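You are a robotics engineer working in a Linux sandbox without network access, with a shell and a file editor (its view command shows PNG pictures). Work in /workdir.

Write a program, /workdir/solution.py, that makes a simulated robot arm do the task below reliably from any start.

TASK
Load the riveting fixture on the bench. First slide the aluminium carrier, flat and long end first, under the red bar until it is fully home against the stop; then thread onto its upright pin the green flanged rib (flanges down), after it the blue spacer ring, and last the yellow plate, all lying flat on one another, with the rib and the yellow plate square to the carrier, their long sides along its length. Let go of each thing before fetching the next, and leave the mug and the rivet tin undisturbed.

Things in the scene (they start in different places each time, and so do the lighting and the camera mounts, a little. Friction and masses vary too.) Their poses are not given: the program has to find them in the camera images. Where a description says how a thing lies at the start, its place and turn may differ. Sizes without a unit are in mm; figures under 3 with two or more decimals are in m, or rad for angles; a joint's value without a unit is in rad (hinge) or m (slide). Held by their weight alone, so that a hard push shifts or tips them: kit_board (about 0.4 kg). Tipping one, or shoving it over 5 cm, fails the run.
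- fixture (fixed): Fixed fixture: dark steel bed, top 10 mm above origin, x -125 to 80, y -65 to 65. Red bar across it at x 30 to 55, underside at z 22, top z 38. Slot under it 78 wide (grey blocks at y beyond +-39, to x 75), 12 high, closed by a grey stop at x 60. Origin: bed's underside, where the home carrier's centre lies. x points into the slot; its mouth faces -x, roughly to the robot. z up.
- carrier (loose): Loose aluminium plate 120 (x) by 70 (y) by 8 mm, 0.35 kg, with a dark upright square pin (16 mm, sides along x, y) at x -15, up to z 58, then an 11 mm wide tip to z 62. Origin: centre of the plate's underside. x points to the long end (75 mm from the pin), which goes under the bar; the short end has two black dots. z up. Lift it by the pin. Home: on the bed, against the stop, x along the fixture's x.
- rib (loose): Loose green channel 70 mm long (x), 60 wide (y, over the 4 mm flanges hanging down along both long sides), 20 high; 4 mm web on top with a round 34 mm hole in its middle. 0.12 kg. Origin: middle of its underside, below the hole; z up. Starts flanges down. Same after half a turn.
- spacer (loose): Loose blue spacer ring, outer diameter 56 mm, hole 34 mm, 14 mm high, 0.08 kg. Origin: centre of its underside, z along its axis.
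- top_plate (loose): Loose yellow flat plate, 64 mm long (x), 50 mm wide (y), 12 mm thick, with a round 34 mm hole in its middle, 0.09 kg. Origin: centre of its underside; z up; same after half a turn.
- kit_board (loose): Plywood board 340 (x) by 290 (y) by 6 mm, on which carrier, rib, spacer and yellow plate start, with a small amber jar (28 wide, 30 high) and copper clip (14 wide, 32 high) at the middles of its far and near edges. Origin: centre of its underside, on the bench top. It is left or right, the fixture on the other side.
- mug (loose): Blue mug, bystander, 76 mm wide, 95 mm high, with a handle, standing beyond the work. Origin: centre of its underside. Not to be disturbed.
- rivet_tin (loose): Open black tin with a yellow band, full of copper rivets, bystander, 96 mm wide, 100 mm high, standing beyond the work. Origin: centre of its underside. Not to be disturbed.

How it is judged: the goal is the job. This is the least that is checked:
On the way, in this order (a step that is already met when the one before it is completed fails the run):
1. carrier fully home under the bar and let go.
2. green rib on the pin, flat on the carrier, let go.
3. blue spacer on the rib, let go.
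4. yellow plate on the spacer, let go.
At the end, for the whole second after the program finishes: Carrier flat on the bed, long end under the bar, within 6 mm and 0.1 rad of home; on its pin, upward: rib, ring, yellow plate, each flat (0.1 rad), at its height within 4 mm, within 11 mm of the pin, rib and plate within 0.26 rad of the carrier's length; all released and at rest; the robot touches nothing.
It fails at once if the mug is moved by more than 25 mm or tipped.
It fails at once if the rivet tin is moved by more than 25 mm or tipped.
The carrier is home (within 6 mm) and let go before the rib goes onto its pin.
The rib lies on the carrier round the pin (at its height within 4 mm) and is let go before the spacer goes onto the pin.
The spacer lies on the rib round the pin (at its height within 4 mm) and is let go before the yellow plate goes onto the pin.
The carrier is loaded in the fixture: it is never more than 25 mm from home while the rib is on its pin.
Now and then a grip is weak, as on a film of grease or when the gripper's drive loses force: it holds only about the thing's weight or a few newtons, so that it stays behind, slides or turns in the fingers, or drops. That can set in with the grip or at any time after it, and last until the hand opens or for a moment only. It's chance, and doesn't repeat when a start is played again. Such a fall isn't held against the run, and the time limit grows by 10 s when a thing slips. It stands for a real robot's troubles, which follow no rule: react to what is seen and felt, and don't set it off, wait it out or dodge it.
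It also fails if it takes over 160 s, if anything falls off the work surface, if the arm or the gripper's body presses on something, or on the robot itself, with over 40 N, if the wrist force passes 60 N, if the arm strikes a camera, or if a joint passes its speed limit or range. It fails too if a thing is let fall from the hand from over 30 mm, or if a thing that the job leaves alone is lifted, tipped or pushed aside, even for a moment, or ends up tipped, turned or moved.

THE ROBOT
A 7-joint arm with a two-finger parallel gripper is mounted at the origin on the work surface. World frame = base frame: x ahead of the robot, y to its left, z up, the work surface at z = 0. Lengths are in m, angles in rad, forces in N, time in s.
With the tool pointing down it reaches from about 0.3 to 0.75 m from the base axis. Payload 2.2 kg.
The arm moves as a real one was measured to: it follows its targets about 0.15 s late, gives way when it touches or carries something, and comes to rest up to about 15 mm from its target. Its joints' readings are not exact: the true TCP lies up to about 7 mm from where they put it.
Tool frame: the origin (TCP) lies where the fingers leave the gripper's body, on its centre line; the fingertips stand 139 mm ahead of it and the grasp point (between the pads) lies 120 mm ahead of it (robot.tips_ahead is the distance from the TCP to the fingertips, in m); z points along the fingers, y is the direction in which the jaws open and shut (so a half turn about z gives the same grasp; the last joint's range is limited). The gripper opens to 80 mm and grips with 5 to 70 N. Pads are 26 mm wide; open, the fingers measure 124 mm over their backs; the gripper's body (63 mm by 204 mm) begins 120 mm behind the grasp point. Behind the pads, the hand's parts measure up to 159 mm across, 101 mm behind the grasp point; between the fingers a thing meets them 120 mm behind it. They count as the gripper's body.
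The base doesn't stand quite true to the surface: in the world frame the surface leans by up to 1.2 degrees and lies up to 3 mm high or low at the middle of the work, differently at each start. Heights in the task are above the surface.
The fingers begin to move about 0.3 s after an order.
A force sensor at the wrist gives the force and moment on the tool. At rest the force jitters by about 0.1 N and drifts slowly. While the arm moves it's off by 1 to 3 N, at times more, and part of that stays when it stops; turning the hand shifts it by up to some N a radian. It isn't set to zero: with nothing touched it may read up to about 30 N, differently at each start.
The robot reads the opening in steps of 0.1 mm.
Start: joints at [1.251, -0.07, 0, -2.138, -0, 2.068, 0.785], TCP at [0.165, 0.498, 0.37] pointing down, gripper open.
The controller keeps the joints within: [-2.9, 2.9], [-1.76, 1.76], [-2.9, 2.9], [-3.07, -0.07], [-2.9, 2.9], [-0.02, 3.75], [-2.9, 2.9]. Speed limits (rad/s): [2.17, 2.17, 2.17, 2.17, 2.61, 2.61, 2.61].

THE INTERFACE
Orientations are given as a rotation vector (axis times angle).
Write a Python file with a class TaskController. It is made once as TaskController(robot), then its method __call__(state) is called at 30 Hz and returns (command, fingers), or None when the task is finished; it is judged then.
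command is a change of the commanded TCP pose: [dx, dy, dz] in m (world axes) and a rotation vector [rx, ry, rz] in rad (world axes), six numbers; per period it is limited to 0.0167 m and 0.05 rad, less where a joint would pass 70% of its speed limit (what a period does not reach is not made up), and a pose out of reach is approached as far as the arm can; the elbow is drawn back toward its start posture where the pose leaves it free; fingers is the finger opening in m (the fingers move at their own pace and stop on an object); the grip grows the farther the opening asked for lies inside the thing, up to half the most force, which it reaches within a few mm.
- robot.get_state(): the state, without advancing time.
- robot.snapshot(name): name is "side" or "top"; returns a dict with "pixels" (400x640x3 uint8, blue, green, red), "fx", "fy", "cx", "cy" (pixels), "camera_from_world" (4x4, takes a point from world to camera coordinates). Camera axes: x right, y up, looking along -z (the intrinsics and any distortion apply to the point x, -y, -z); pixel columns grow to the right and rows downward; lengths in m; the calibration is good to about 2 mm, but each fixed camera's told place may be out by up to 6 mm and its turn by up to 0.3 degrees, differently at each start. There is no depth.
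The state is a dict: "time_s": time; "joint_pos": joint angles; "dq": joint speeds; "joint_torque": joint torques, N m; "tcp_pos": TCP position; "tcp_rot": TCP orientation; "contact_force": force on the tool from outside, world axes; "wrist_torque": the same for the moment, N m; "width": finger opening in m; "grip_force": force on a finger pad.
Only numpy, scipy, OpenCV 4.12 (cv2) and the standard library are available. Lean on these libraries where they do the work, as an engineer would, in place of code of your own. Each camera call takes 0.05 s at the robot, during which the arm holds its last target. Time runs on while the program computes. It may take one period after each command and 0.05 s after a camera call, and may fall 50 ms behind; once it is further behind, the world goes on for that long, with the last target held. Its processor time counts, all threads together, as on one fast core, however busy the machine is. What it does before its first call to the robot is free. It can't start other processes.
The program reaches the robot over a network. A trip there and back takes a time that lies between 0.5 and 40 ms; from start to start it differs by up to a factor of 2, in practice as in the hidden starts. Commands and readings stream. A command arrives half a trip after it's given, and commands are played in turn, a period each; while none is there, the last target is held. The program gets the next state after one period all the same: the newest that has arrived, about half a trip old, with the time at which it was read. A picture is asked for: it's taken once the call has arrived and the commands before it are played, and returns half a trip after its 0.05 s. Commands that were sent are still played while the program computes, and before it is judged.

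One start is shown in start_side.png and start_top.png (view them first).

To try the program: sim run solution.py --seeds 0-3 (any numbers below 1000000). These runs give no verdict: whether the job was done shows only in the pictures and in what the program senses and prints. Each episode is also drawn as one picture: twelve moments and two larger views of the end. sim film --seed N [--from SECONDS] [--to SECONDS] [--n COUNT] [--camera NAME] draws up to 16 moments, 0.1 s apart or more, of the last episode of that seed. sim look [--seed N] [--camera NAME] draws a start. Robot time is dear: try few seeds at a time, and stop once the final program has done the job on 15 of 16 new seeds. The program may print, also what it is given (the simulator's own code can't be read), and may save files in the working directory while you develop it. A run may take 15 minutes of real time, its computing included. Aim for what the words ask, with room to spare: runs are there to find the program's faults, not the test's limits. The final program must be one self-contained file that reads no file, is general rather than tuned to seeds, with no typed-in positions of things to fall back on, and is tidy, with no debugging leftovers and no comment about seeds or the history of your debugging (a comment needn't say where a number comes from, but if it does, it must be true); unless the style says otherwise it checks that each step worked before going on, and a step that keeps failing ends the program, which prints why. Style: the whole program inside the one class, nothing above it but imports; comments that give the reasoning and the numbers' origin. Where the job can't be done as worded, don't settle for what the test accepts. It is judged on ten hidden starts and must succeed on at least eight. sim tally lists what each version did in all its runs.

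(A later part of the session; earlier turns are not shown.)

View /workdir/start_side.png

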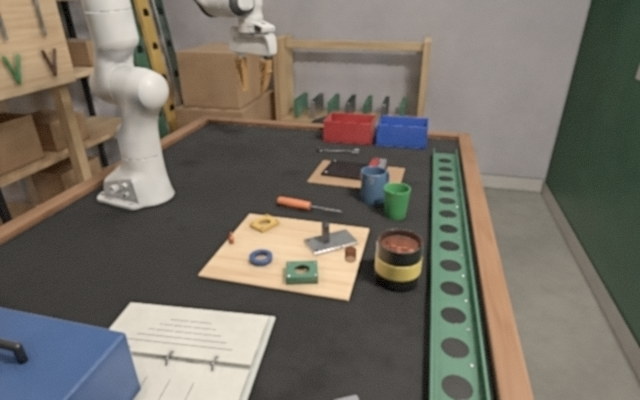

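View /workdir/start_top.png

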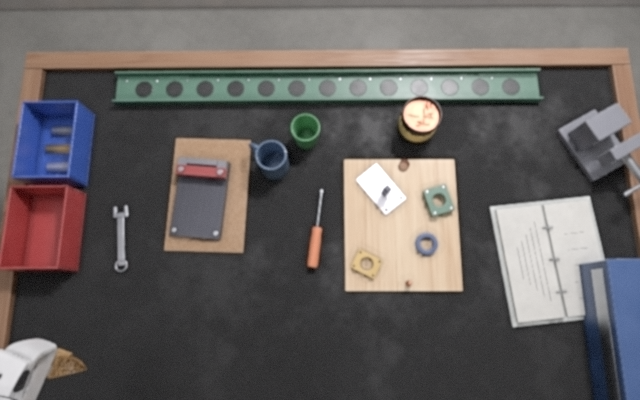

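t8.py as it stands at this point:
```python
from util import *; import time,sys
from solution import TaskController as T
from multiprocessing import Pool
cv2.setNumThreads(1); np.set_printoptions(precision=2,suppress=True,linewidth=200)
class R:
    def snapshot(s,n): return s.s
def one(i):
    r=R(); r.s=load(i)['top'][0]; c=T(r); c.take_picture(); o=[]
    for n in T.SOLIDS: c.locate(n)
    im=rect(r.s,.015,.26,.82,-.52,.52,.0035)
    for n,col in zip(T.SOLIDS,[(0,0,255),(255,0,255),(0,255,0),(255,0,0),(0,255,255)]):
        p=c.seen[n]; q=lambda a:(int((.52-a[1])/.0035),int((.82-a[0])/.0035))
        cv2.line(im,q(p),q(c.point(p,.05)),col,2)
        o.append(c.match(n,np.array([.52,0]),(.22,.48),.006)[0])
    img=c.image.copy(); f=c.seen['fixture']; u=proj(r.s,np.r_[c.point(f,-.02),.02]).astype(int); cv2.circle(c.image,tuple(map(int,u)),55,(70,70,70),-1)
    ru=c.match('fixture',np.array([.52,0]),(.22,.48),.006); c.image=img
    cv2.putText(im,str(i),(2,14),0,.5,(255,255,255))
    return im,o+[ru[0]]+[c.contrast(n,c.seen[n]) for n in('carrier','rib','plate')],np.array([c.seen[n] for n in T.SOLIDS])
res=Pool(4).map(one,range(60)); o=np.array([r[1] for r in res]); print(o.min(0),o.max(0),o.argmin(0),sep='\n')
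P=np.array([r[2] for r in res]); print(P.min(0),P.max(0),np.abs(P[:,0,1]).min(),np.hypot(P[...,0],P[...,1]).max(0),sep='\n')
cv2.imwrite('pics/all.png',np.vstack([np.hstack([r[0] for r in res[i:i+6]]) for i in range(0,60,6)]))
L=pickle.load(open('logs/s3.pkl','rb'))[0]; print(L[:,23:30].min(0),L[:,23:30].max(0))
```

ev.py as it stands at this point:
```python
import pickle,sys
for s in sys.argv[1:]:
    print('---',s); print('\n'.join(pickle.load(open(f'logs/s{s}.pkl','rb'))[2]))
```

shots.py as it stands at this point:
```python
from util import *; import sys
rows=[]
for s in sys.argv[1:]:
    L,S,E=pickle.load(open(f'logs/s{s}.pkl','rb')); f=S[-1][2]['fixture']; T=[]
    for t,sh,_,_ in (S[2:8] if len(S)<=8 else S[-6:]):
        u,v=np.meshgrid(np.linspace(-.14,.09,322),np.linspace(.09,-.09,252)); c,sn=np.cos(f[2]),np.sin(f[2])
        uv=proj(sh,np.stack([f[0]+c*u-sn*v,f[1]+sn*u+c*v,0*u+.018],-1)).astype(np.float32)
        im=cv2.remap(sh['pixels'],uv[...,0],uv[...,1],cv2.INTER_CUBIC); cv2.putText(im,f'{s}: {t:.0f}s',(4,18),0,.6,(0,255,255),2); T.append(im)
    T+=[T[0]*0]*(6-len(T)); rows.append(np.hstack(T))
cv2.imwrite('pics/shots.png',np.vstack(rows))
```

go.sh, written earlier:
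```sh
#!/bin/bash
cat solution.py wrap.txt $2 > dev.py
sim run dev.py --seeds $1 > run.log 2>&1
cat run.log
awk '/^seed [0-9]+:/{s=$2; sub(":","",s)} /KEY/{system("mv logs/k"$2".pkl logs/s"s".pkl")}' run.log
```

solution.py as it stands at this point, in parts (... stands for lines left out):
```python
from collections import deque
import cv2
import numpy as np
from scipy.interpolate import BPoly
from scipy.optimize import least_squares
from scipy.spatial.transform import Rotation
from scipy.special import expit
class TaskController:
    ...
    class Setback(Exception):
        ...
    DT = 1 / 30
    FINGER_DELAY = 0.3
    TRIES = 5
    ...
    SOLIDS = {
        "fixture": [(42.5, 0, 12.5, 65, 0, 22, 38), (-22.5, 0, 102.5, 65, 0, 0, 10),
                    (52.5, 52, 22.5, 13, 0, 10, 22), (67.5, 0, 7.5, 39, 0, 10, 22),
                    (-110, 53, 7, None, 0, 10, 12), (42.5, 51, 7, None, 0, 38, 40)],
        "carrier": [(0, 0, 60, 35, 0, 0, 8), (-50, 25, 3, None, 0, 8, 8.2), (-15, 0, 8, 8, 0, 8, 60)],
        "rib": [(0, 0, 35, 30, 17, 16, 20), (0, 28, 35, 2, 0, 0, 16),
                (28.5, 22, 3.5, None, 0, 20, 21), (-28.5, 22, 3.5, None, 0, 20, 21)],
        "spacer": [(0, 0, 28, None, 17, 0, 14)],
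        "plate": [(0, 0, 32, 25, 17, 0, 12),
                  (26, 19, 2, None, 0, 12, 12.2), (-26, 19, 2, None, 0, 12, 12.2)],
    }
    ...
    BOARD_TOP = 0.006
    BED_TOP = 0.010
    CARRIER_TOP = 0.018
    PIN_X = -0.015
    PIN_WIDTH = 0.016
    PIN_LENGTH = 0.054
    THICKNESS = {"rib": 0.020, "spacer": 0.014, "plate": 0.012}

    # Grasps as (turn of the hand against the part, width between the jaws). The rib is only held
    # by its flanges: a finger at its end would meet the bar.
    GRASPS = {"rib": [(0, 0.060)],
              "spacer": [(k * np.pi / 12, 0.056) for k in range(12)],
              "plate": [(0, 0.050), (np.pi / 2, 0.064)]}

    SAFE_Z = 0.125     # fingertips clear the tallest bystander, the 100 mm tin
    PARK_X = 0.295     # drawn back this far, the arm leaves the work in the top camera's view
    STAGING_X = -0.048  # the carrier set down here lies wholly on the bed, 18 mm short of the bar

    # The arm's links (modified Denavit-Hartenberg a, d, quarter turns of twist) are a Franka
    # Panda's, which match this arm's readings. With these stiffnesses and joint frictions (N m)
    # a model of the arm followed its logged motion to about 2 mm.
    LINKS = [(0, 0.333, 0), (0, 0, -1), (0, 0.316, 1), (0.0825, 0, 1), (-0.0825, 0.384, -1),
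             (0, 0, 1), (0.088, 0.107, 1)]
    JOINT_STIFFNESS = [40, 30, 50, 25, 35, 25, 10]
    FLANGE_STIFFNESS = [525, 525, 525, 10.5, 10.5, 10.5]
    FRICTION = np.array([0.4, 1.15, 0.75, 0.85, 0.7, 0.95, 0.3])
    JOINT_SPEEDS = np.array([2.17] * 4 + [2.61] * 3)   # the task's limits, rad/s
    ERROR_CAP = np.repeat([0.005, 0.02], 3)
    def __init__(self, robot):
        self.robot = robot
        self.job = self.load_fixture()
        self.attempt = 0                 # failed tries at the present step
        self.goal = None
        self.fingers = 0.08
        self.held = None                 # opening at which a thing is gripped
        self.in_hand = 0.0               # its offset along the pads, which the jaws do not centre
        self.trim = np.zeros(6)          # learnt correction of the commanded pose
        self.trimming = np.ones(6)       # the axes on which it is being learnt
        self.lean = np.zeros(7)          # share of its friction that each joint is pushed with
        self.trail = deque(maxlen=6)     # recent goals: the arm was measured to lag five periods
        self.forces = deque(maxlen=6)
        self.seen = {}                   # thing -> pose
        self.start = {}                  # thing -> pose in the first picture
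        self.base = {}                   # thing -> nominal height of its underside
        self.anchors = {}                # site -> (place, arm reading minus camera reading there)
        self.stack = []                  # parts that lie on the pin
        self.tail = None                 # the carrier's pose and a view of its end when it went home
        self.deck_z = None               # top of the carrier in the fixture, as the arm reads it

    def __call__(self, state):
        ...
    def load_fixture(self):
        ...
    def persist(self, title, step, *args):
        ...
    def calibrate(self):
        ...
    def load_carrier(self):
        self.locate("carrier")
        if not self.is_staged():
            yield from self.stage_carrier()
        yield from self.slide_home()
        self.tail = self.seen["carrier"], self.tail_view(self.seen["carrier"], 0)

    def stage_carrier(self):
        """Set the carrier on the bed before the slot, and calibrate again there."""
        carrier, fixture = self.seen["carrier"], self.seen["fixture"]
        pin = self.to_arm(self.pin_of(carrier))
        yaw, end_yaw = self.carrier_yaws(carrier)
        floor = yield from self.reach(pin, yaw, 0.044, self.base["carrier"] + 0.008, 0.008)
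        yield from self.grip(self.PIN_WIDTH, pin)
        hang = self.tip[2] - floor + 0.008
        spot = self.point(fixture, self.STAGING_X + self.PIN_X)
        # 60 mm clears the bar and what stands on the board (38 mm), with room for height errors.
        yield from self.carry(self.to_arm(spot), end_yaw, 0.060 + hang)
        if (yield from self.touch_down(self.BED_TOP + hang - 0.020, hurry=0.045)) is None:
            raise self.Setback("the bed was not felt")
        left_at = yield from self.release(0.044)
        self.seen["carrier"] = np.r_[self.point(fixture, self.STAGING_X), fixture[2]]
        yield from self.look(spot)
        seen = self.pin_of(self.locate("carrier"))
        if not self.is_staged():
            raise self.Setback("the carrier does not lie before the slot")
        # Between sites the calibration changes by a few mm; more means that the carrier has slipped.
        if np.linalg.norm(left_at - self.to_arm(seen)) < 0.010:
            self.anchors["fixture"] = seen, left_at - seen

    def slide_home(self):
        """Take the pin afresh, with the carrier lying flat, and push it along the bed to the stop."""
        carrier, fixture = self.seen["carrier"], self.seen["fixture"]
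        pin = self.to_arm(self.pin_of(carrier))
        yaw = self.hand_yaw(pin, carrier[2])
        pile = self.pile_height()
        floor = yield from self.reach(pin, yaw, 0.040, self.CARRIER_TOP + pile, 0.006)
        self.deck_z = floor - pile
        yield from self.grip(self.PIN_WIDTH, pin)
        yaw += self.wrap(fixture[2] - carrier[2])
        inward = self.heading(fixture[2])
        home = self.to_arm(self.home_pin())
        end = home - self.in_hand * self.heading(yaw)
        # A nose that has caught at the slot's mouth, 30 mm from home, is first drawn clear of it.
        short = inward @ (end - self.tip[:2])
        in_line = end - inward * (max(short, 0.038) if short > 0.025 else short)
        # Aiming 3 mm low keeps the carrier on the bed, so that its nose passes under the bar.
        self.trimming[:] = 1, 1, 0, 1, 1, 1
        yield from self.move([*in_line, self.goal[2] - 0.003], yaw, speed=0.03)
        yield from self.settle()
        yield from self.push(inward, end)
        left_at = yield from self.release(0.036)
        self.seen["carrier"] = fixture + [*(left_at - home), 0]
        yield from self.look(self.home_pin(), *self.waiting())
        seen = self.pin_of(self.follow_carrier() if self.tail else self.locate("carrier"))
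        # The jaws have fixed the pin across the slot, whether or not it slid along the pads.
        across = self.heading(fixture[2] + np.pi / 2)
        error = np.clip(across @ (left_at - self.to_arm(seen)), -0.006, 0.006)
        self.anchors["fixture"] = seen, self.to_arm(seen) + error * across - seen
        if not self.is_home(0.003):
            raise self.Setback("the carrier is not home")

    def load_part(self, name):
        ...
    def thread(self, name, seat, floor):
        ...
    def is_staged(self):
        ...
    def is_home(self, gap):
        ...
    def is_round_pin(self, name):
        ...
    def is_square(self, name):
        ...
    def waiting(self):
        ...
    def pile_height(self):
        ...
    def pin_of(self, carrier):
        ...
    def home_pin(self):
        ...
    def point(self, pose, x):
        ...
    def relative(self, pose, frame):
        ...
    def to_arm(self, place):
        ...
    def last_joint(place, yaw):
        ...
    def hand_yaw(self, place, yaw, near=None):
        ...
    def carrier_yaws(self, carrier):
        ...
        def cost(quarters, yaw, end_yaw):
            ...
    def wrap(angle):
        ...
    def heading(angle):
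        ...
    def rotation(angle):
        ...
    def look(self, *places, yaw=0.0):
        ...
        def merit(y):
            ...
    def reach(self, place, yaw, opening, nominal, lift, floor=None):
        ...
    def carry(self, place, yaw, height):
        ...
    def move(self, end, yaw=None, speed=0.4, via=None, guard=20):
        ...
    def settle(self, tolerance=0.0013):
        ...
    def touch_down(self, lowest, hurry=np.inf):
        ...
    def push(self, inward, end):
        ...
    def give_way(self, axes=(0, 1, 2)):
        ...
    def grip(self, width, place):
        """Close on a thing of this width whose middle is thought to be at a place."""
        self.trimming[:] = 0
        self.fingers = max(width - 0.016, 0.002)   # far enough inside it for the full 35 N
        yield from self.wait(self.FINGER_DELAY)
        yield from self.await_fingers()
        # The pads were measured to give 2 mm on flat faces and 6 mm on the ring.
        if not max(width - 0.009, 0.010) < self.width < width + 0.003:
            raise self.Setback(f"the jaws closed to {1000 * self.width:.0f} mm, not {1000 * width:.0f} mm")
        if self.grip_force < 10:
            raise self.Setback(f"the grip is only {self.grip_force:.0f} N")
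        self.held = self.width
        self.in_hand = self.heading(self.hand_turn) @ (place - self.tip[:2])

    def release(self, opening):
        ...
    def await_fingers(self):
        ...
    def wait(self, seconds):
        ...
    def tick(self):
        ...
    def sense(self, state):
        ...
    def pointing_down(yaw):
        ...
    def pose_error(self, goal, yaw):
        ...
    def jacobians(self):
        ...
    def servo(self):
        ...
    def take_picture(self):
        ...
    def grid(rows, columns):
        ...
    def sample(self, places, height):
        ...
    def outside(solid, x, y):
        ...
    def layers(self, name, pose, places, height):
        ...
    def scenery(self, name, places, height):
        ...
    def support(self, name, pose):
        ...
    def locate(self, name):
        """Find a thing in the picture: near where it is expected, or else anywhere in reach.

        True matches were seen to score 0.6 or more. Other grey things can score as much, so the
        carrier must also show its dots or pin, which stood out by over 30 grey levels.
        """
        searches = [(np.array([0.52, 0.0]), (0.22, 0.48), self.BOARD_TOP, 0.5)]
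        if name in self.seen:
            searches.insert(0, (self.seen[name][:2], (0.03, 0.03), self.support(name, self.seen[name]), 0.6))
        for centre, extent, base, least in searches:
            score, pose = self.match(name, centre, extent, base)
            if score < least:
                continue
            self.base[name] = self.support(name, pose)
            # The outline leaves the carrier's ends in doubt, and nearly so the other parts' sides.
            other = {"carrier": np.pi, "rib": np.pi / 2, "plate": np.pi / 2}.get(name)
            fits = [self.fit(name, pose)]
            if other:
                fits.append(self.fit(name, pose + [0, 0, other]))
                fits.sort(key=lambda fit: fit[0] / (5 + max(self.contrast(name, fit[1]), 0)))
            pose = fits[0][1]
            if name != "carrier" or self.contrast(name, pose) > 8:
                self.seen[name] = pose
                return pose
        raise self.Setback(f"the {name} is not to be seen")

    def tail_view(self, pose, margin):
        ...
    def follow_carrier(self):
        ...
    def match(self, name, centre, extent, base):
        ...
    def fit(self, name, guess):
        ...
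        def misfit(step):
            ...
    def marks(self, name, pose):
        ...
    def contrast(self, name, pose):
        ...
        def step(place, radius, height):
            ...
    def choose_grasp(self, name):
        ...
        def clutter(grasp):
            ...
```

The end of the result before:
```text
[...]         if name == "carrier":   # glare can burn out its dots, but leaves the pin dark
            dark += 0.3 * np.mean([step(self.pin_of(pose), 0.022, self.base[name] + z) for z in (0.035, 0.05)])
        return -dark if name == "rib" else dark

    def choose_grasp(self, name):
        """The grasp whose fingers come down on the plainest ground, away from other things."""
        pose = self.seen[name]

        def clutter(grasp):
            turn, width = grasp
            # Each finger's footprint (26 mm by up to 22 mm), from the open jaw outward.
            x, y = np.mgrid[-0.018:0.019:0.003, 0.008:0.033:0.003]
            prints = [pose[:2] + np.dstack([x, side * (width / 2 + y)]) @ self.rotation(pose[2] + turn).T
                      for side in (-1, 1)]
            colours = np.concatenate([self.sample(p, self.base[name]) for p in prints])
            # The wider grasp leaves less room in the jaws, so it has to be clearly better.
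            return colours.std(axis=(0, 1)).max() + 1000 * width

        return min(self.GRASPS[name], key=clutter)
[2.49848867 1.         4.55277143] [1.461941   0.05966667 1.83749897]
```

```bash
cd /workdir; python3 - <<'E'
s=open('solution.py').read()
def rep(a,b):
    global s
    assert s.count(a)==1,(a,s.count(a)); s=s.replace(a,b)
def span(a,b,new):
    global s
    i=s.index(a); j=s.index(b,i); s=s[:i]+new+s[j:]
span("        searches = [(np","            self.base[name] = self.support(name, pose)",'''        def nearby(pose):
            return self.match(name, pose[:2], (0.03, 0.03), self.support(name, pose))

        def anywhere():
            return self.match(name, *self.WORK_AREA, self.BOARD_TOP)

        expected = [lambda: nearby(self.seen[name])] if name in self.seen else []
        for search in expected + [anywhere]:
            score, pose = search()
            if score < 0.45:
                continue
            if name != "fixture":
                # Once more, now centred on the find and at the height of what lies there.
                score, pose = nearby(pose)
                if score < 0.58:
                    continue
''')
rep("    SAFE_Z =","    WORK_AREA = (0.52, 0.0), (0.22, 0.48)   # centre and half size of the bench within reach\n    SAFE_Z =")
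rep("The pads were measured to give 2 mm on flat faces and 6 mm on the ring.","The pads were measured to give by 2 mm on the pin and by up to 6 mm on the ring.")
rep('''    SAFE_Z = 0.125     #''','''    SAFE_Z = 0.125      #'''); rep("PARK_X = 0.295     #","PARK_X = 0.295      #")
rep("        self.goal = None\n","        self.goal = None                 # where the fingertips should be; `yaw` is their turn\n")
rep("        self.fingers = 0.08\n","        self.fingers = 0.08              # opening asked for\n")
open('solution.py','w').write(s)
E
OMP_NUM_THREADS=1 python3 t8.py | head -3; ./go.sh 100-103; python3 ev.py 100 101 102 103 | grep -E "^---|slow|left|pushed|grip [456]|rel \[ *-?[0-9]?[0-9]\.[0-9]? +-?[0-9]\." | grep -v fixture | cut -c1-110; python3 shots.py 100 101 102 103
```

View /workdir/pics/shots.png

```text
[ 0.61  0.8   0.84  0.86  0.71  0.04 32.51 22.24  4.39]
[ 0.79  0.94  0.93  0.92  0.85  0.49 90.82 51.86 23.99]
[15 22 52 48 58 10 39 30 27]
seed 100: ran (90.64 s, 1.59 s of it while the program computed)
  peaks (forces smoothed over 0.04 s; joint_speed as a share of its limit): {'wrist_N': 12.81, 'joint_speed': 0.62}
  printed:
    The fixture is loaded.
    KEY 100910
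seed 101: ran (104.69 s, 1.43 s of it while the program computed)
  peaks (forces smoothed over 0.04 s; joint_speed as a share of its limit): {'wrist_N': 12.62, 'joint_speed': 0.64}
  printed:
    23.6 s, loading the carrier: it has slipped from the fingers
    The fixture is loaded.
    KEY 062281
seed 102: ran (92.95 s, 1.52 s of it while the program computed)
  peaks (forces smoothed over 0.04 s; joint_speed as a share of its limit): {'wrist_N': 12.94, 'joint_speed': 0.59}
  printed:
    The fixture is loaded.
    KEY 100827
seed 103: ran (108.68 s, 1.38 s of it while the program computed)
  peaks (forces smoothed over 0.04 s; joint_speed as a share of its limit): {'wrist_N': 12.7, 'joint_speed': 0.61}
  printed:
    22.2 s, loading the carrier: it has slipped from the fingers
    The fixture is loaded.
    KEY 082023
seed 100 drawn, picture: /workdir/pics/film_84_100.png
seed 101 drawn, picture: /workdir/pics/film_84_101.png
seed 102 drawn, picture: /workdir/pics/film_84_102.png
seed 103 drawn, picture: /workdir/pics/film_84_103.png
4 run
--- 100
30.5 seen carrier [ 427.8 -179.6    7.9] rel [-45.2   3.9   0.2] score 0.83 0.03 anch [7.3 9. ]
39.3 pushed -1.5
42.0 seen carrier [ 472.8 -177.3    8.1] rel [-0.2  0.3  0.4] score 0.80 0.03 anch [7.3 9. ] [6.3 5.1]
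48.0 grip 57.3 err [ 1.2 -0.4 -0.8]
56.2 left [ 1.  -0.3]
58.0 seen rib [ 460.4 -178.9    7.5] rel [-12.8   0.3  -0.1] score 0.77 0.03 anch [7.3 9. ] [6.7 5.3]
64.3 grip 50.3 err [ 1.2 -1.7 -0.7]
71.6 left [ 1.1 -0.1]
73.4 seen spacer [ 460.4 -178.6   -7.7] rel [-12.7   0.6 -15.4] score 0.81 0.03 anch [7.3 9. ] [6.7 5.3]
80.0 grip 45.8 err [ 1.4 -1.3 -0.5]
87.4 left [ 0.8 -0.5]
89.2 seen plate [ 458.9 -179.2    6.9] rel [-14.3   0.2  -0.8] score 0.85 0.03 anch [7.3 9. ] [6.7 5.3]
--- 101
42.9 seen carrier [377.5 302.2  -1.5] rel [-47.1  -7.    0.1] score 0.85 0.03 anch [ 2.7 -4.4]
52.3 pushed 0.2
55.2 seen carrier [425.1 308.   -1.9] rel [ 0.3  0.1 -0.3] score 0.77 0.03 anch [ 2.7 -4.4] [3.7 4. ]
62.2 grip 57.2 err [ 0.7 -1.7 -0.4]
70.0 left [ 0.6 -0.2]
72.0 seen rib [409.3 308.1  -2.4] rel [-15.5  -0.3  -0.8] score 0.78 0.03 anch [ 2.7 -4.4] [4.3 3.4]
78.8 grip 50.2 err [ 0.1 -0.1 -0.6]
85.7 left [ 0.5 -0.4]
87.7 seen spacer [410.9 308.1   6.1] rel [-13.8  -0.2   7.7] score 0.77 0.03 anch [ 2.7 -4.4] [4.3 3.4]
93.9 grip 46.0 err [ 1.4  0.9 -0.9]
101.3 left [ 1.1 -0.1]
103.2 seen plate [413.9 308.8  -1.9] rel [-10.9   0.6  -0.2] score 0.80 0.03 anch [ 2.7 -4.4] [4.3 3.4]
--- 102
31.8 seen carrier [ 419.6 -216.6   11.4] rel [-43.3   2.7  -0.4] score 0.85 0.03 anch [ 0.3 -3.7]
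40.8 pushed -1.0
43.6 seen carrier [ 462.2 -211.    11.7] rel [-0.4 -0.4 -0. ] score 0.81 0.03 anch [ 0.3 -3.7] [-2. -8.]
49.8 grip 57.8 err [ 1.1 -1.4 -0.5]
57.9 left [ 0.7 -0.3]
59.9 seen rib [ 447.3 -214.4   11.5] rel [-15.7  -0.7  -0.2] score 0.78 0.03 anch [ 0.3 -3.7] [-1.8 -7.6]
66.5 grip 52.2 err [ 1.3 -1.4 -0.6]
74.2 left [ 0.1 -0.2]
76.1 seen spacer [ 446.5 -214.1    6.7] rel [-16.4  -0.3  -5. ] score 0.72 0.03 anch [ 0.3 -3.7] [-1.8 -7.6]
82.4 grip 47.5 err [ 2.1 -1.1 -0.6]
89.7 left [ 0.5 -0.7]
91.5 seen plate [ 447.3 -214.2   11.3] rel [-15.6  -0.5  -0.5] score 0.77 0.03 anch [ 0.3 -3.7] [-1.8 -7.6]
--- 103
42.1 seen carrier [536.  292.7  -1.6] rel [-46.   -2.8  -0.3] score 0.88 0.03 anch [  4.8 -14.1]
51.4 pushed -1.7
54.4 seen carrier [ 5.820e+02  2.957e+02 -5.000e-01] rel [-0.1  1.3  0.8] score 0.82 0.03 anch [  4.8 -14.1] [
61.5 grip 57.3 err [ 1.3  1.3 -0.9]
70.6 left [0.2 0.8]
72.8 seen rib [565.2 295.8  -1.2] rel [-16.9   1.    0.2] score 0.75 0.03 anch [  4.8 -14.1] [  5.3 -11.3]
79.1 grip 50.2 err [ 0.9  1.  -1. ]
84.1 slow settle 1.3 [ 0.  -0.6  0.   0.6 -3.7  0.8]
87.2 left [ 1.2 -0.6]
89.3 seen spacer [567.3 294.2  -6.8] rel [-14.8  -0.5  -5.5] score 0.77 0.03 anch [  4.8 -14.1] [  5.3 -11.3]
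97.1 grip 46.0 err [ 1.4  1.4 -1.1]
105.2 left [ 1.4 -0.1]
107.2 seen plate [567.7 295.5  -1.1] rel [-14.4   0.8   0.2] score 0.84 0.03 anch [  4.8 -14.1] [  5.3 -11.3]
```

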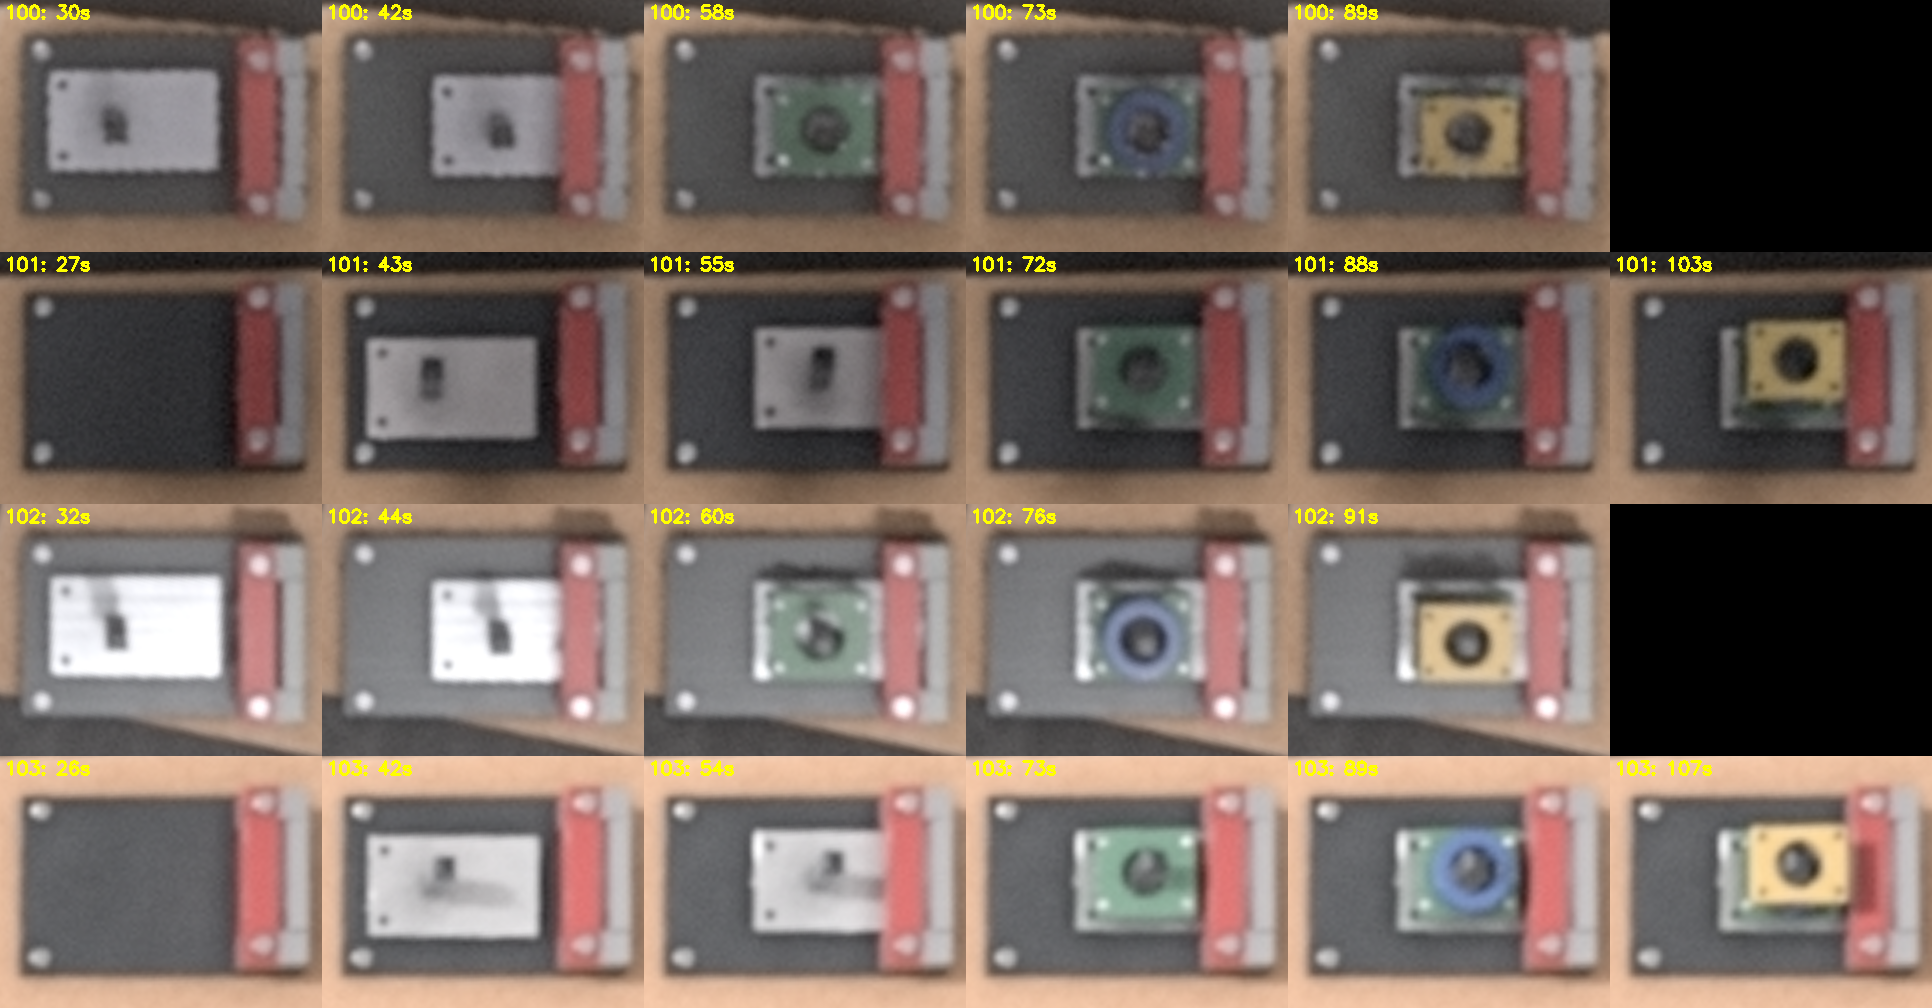

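```bash
cd /workdir; python3 - <<'E'
s=open('solution.py').read()
a=s.index('''        if not self.is_staged():
            raise self.Setback("the carrier does not lie'''); b=s.index("    def slide_home")
s=s[:a]+'''        # The calibration was seen to differ by up to 9 mm between the sites; far more means that
        # the carrier has slipped in the fingers, and tells nothing.
        if np.linalg.norm(left_at - self.to_arm(seen)) < 0.016:
            self.anchors["fixture"] = seen, left_at - seen
        if not self.is_staged():
            raise self.Setback("the carrier does not lie before the slot")

'''+s[b:]
open('solution.py','w').write(s)
E
sed -n 278,580p solution.py; sed -n '/def locate/,/def tail_view/p' solution.py; awk 'length>112' solution.py; python3 -m pyflakes solution.py 2>&1 | head
```

```text
        yield from self.carry(self.to_arm(self.start[name][:2]),
                              self.hand_yaw(self.start[name], self.start[name][2] + turn), above)
        raise self.Setback("the hole does not find the pin")

    # ------------------------------------------------------------------ checks and geometry

    def is_staged(self):
        """The carrier lies on the bed, clear of its bolts and near enough in line to be slid."""
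        x, y, turn = self.relative(self.seen["carrier"], self.seen["fixture"])
        return -0.066 < x < 0.008 and abs(y) < 0.012 and abs(turn) < 0.2

    def is_home(self, gap):
        """Within `gap` of the stop (6 mm are allowed); the slot itself leaves 4 mm sideways."""
        x, y, turn = self.relative(self.seen["carrier"], self.seen["fixture"])
        return abs(x) < gap and abs(y) < 0.005 and abs(turn) < 0.08

    def is_round_pin(self, name):
        """A hole round the pin is at most 7 mm off it; 2 mm are added for the camera."""
        return np.linalg.norm(self.seen[name][:2] - self.pin_of(self.seen["carrier"])) < 0.009

    def is_square(self, name):
        """Along the carrier within half of the 0.26 rad allowed."""
        askew = self.wrap(2 * (self.seen[name][2] - self.seen["carrier"][2])) / 2
        return name == "spacer" or abs(askew) < 0.13

    def waiting(self):
        """Poses of the parts that are still to be fetched."""
        return [self.seen[name] for name in self.THICKNESS if name not in self.stack]

    def pile_height(self):
        return sum(self.THICKNESS[name] for name in self.stack)

    def pin_of(self, carrier):
        return self.point(carrier, self.PIN_X)

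    def home_pin(self):
        return self.pin_of(self.seen["fixture"])

    def point(self, pose, x):
        return pose[:2] + x * self.heading(pose[2])

    def relative(self, pose, frame):
        return (*((pose[:2] - frame[:2]) @ self.rotation(frame[2])), self.wrap(pose[2] - frame[2]))

    def to_arm(self, place):
        """Where the arm must read to be at a place that the camera sees."""
        if not self.anchors:
            return place
        (near, offset), *rest = sorted(self.anchors.values(), key=lambda a: np.linalg.norm(a[0] - place))
        if rest:
            # The frames differ by a slight turn and scale, a complex factor given by two anchors.
            # The added (0.15 m)^2 keeps close anchors from magnifying their noise.
            span, change = complex(*(rest[0][0] - near)), complex(*(rest[0][1] - offset))
            drift = change * span.conjugate() / (abs(span) ** 2 + 0.15 ** 2) * complex(*(place - near))
            offset = offset + [drift.real, drift.imag]
        return place + offset

    @staticmethod
    def last_joint(place, yaw):
        """Angle of joint 7 with the hand pointing down; 0.785 follows from the start posture."""
        return 0.785 + np.arctan2(place[1], place[0]) - yaw

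    def hand_yaw(self, place, yaw, near=None):
        """Of the half turns that give the same grasp, a near one that keeps joint 7 off its limits."""
        near = self.yaw if near is None else near
        options = [a for a in yaw + np.pi * np.arange(-4, 5) if abs(self.last_joint(place, a)) < 2.5]
        return min(options, key=lambda a: abs(a - near) + 0.7 * abs(self.last_joint(place, a)))

    def carrier_yaws(self, carrier):
        """Hand yaws at which to take the carrier and to leave it.

        Jaws along the carrier are preferred, since their faces and not friction then bear the long
        end's overhang; jaws across it serve when joint 7 would otherwise come near its limit.
        """
        fixture = self.seen["fixture"]

        def cost(quarters, yaw, end_yaw):
            strain = max(abs(self.last_joint(carrier, yaw)), abs(self.last_joint(fixture, end_yaw)))
            return strain > 2.5, quarters % 2 == 0, strain

        options = [(q, carrier[2] + q * np.pi / 2, fixture[2] + q * np.pi / 2 + k * 2 * np.pi)
                   for q in range(-8, 9) for k in range(-2, 3)]
        return min(options, key=lambda option: cost(*option))[1:]

    @staticmethod
    def wrap(angle):
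        return (angle + np.pi) % (2 * np.pi) - np.pi

    @staticmethod
    def heading(angle):
        return np.array([np.cos(angle), np.sin(angle)])

    @staticmethod
    def rotation(angle):
        return np.array([[np.cos(angle), -np.sin(angle)], [np.sin(angle), np.cos(angle)]])

    # ------------------------------------------------------------------ motions

    def look(self, *places, yaw=0.0):
        """Draw the arm back to where it hides none of the places, and take a picture."""
        def merit(y):
            # Halfway up to the camera, the wrist covers the bench at about twice its own y.
            room = min(np.hypot(p[0] - self.PARK_X, p[1] - 1.9 * y) for p in places)
            return min(room, 0.25) - 0.1 * abs(y - self.goal[1])

        if abs(self.goal[0] - self.PARK_X) > 0.001:
            # A little higher than need be, so that the folded elbow stays off its limit.
            park = [self.PARK_X, max(np.linspace(-0.1, 0.1, 11), key=merit), self.SAFE_Z + 0.035]
            yield from self.move([*self.goal[:2], self.SAFE_Z], guard=np.inf)
            yield from self.move(park, self.hand_yaw(park, yaw))
        yield from self.wait(0.2)
        self.take_picture()

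    def reach(self, place, yaw, opening, nominal, lift, floor=None):
        """Bring the open fingertips to `lift` above the floor at a place; return the floor's height.

        Unless it is known, the floor is found by touch: the arm's error and the bench's lean put
        it up to about 15 mm from its nominal height.
        """
        self.fingers = min(opening, 0.08)
        yield from self.move([*place, self.SAFE_Z], yaw)
        # The quick descent ends above what may be in the way: by the fixture, the 72 mm high pin.
        by_fixture = np.linalg.norm(place - self.home_pin()) < 0.13
        yield from self.move([*place, 0.088 if by_fixture else nominal + 0.055])
        yield from self.settle(0.003)
        if floor is None:
            floor = yield from self.touch_down(nominal - 0.025, hurry=0.047)
        if floor is None:
            raise self.Setback("nothing was felt where a surface should be")
        yield from self.move([*place, floor + lift], speed=0.06, guard=10)
        yield from self.settle()
        return floor

    def carry(self, place, yaw, height):
        """Lift the held thing and bring it over a place, low so that a fall does little harm."""
        self.trimming[:] = 1
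        yield from self.move([*self.goal[:2], height], speed=0.15)
        end = place - self.in_hand * self.heading(yaw)
        # Tin, mug or cup may stand between board and fixture, in the pictures as near as x = 0.57.
        # So a long path leaves and arrives along x, and crosses at x = 0.45 or less.
        ends = self.goal[:2], end
        far = np.linalg.norm(ends[0] - ends[1]) > 0.1
        yield from self.move([*end, height], yaw, speed=0.3,
                             via=[[min(x, 0.38), y, height] for x, y in ends] if far else None)
        yield from self.settle()

    def move(self, end, yaw=None, speed=0.4, via=None, guard=20):
        """A smooth move, straight or bent toward two points `via`, ended by a bump of `guard` N."""
        start_yaw = self.yaw
        turn = 0 if yaw is None else yaw - start_yaw
        corners = np.array([self.goal, *via, end] if via else [self.goal, end])
        path = BPoly(corners[:, None], [0, 1])(np.linspace(0, 1, 41))
        travelled = np.r_[0, np.cumsum(np.linalg.norm(np.diff(path, axis=0), axis=1))]
        length = travelled[-1]
        # The profile peaks at 1.5 times its mean rate: at most `speed`, 1.2 rad/s and 1.5 m/s^2.
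        spin = max(abs(turn), abs(self.last_joint(end, turn) - self.last_joint(self.goal, 0)))
        duration = max(1.5 * length / speed, 1.5 * spin / 1.2, np.sqrt(6 * length / 1.5))
        rest = np.mean(self.forces, axis=0)
        for u in np.linspace(0, 1, int(duration / self.DT) + 2)[1:]:
            share = u * u * (3 - 2 * u)
            self.goal = np.array([np.interp(share * length, travelled, axis) for axis in path.T])
            self.yaw = start_yaw + share * turn
            yield from self.tick()
            if np.linalg.norm(self.force - rest) > guard:
                self.give_way()
                raise self.Setback("the hand has bumped into something")

    def settle(self, tolerance=0.0013):
        """Wait, for at most 2 s, until the hand stays at its goal on the axes being trimmed."""
        good = 0
        for _ in range(60):
            error = self.pose_error(self.goal, self.yaw) * self.trimming
            there = np.abs(error[:3]).max() < tolerance and np.abs(error[3:]).max() < 12 * tolerance
            good = good + 1 if there else 0
            if good == 3:
                return
            yield from self.tick()

    def touch_down(self, lowest, hurry=np.inf):
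        """Sink until something stops the hand; return the fingertips' height there, or None.

        The hand goes faster while it is more than `hurry` above the `lowest` it may go.
        """
        rest = np.mean(self.forces, axis=0)[2]
        while self.goal[2] > lowest:
            speed = np.clip(0.025 + 3 * (self.goal[2] - lowest - hurry), 0.025, 0.05)
            self.goal = self.goal - [0, 0, speed * self.DT]
            yield from self.tick()
            # Motion alone shifts the reading by up to 3 N or so; a real contact also halts the hand.
            if self.force[2] - rest > 4:
                height = self.tip[2]
                self.trimming[:3] = 0
                yield from self.wait(0.13)
                self.trimming[:3] = 1
                if height - self.tip[2] < 0.0015 or self.force[2] - rest > 10:
                    self.give_way([2])
                    return self.tip[2]
        yield from self.wait(0.2)
        return None

    def push(self, inward, end):
        """Slide the held carrier along `inward` until it is stopped, at `end` if all goes well."""
        rest = np.mean(self.forces, axis=0)[:2]
        # Sliding takes a few N, so 10 N is the stop; the arm needs some 18 mm of lead to give that.
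        while inward @ (self.goal[:2] - end) < 0.025 and inward @ (rest - self.force[:2]) < 10:
            if inward @ (self.goal[:2] - end) > 0:
                self.trimming[:] = 0
            self.goal = self.goal + np.r_[inward, 0] * 0.025 * self.DT
            yield from self.tick()
        self.give_way()
        yield from self.wait(0.3)

    def give_way(self, axes=(0, 1, 2)):
        """Stop leaning on an obstacle: make the goal the place that has been reached."""
        self.goal = np.array([self.tip[i] if i in axes else self.goal[i] for i in range(3)])
        self.trail.clear()

    def grip(self, width, place):
        """Close on a thing of this width whose middle is thought to be at a place."""
        self.trimming[:] = 0
        self.fingers = max(width - 0.016, 0.002)   # far enough inside it for the full 35 N
        yield from self.wait(self.FINGER_DELAY)
        yield from self.await_fingers()
        # The pads were measured to give by 2 mm on the pin and by up to 6 mm on the ring.
        if not max(width - 0.009, 0.010) < self.width < width + 0.003:
            raise self.Setback(f"the jaws closed to {1000 * self.width:.0f} mm, not {1000 * width:.0f} mm")
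        if self.grip_force < 10:
            raise self.Setback(f"the grip is only {self.grip_force:.0f} N")
        self.held = self.width
        self.in_hand = self.heading(self.hand_turn) @ (place - self.tip[:2])

    def release(self, opening):
        """Open the jaws; return where that leaves the middle of what they held."""
        self.held = None
        self.trimming[:] = 0
        self.fingers = min(opening, 0.08)
        yield from self.wait(self.FINGER_DELAY)
        place = self.tip[:2] + self.in_hand * self.heading(self.hand_turn)
        yield from self.await_fingers()
        self.trimming[:] = 1
        return place

    def await_fingers(self):
        """Wait, for at most 2 s, until the fingers have stood still for 0.17 s."""
        widths = deque(maxlen=6)
        for _ in range(60):
            widths.append(self.width)
            if len(widths) == 6 and np.ptp(widths) < 0.0003:
                return
            yield from self.tick()

    def wait(self, seconds):
        for _ in range(round(seconds / self.DT)):
            yield from self.tick()

    def tick(self):
        """Let one period pass, watching the grip: the jaws close further once a thing is gone."""
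        yield
        if self.held and self.width < self.held - 0.004 and self.grip_force < 1:
            self.held = None
            raise self.Setback("it has slipped from the fingers")

    # ------------------------------------------------------------------ servo

    def sense(self, state):
        self.time, self.width = state["time_s"], state["width"]
        self.joints, self.grip_force = state["joint_pos"], state["grip_force"]
        self.force = np.array(state["contact_force"])
        self.forces.append(self.force)
        self.hand = Rotation.from_rotvec(state["tcp_rot"])
        axes = self.hand.as_matrix()
        self.tip = state["tcp_pos"] + self.robot.tips_ahead * axes[:, 2]
        self.hand_turn = np.arctan2(axes[1, 0], axes[0, 0])
        if self.goal is None:
            self.goal, self.yaw = self.tip, self.hand_turn
            self.sent = np.array(state["tcp_pos"]), self.hand

    @staticmethod
    def pointing_down(yaw):
        return Rotation.from_euler("xz", [np.pi, yaw])

    def pose_error(self, goal, yaw):
        return np.r_[goal - self.tip, (self.pointing_down(yaw) * self.hand.inv()).as_rotvec()]

    def jacobians(self):
        """Joint speeds to the twists of the fingertip point and of the arm's flange."""
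        origin, frame, origins, axes = np.zeros(3), np.eye(3), [], []
        for (offset, length, twist), angle in zip(self.LINKS, self.joints):
            origin = origin + offset * frame[:, 0]
            frame = frame @ Rotation.from_euler("XZ", [twist * np.pi / 2, angle]).as_matrix()
            origin = origin + length * frame[:, 2]
            origins.append(origin)
            axes.append(frame[:, 2])
        return [np.hstack([np.cross(axes, point - origins), axes]).T for point in (self.tip, origin)]

    def servo(self):
        """The period's command: the goal, plus what it takes to overcome the joints' friction.

        Left alone, friction swings the fingertips some 8 mm sideways whenever the motion reverses.
        So each joint is leant on, with about its friction, the way it has to go. What error is
        left is integrated while the hand is slow. The gains were tuned on the model of the arm.
        """
        last_goal, last_yaw = self.trail[-1] if self.trail else (self.goal, self.yaw)
    def locate(self, name):
        """Find a thing in the picture: near where it is expected, or else anywhere in reach.

        True matches were seen to score 0.6 or more. Other grey things can score as much, so the
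        carrier must also show its dots or pin, which stood out by over 30 grey levels.
        """
        def nearby(pose):
            return self.match(name, pose[:2], (0.03, 0.03), self.support(name, pose))

        def anywhere():
            return self.match(name, *self.WORK_AREA, self.BOARD_TOP)

        expected = [lambda: nearby(self.seen[name])] if name in self.seen else []
        for search in expected + [anywhere]:
            score, pose = search()
            if score < 0.45:
                continue
            if name != "fixture":
                # Once more, now centred on the find and at the height of what lies there.
                score, pose = nearby(pose)
                if score < 0.58:
                    continue
            self.base[name] = self.support(name, pose)
            # The outline leaves the carrier's ends in doubt, and nearly so the other parts' sides.
            other = {"carrier": np.pi, "rib": np.pi / 2, "plate": np.pi / 2}.get(name)
            fits = [self.fit(name, pose)]
            if other:
                fits.append(self.fit(name, pose + [0, 0, other]))
                fits.sort(key=lambda fit: fit[0] / (5 + max(self.contrast(name, fit[1]), 0)))
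            pose = fits[0][1]
            if name != "carrier" or self.contrast(name, pose) > 8:
                self.seen[name] = pose
                return pose
        raise self.Setback(f"the {name} is not to be seen")

    def tail_view(self, pose, margin):
```

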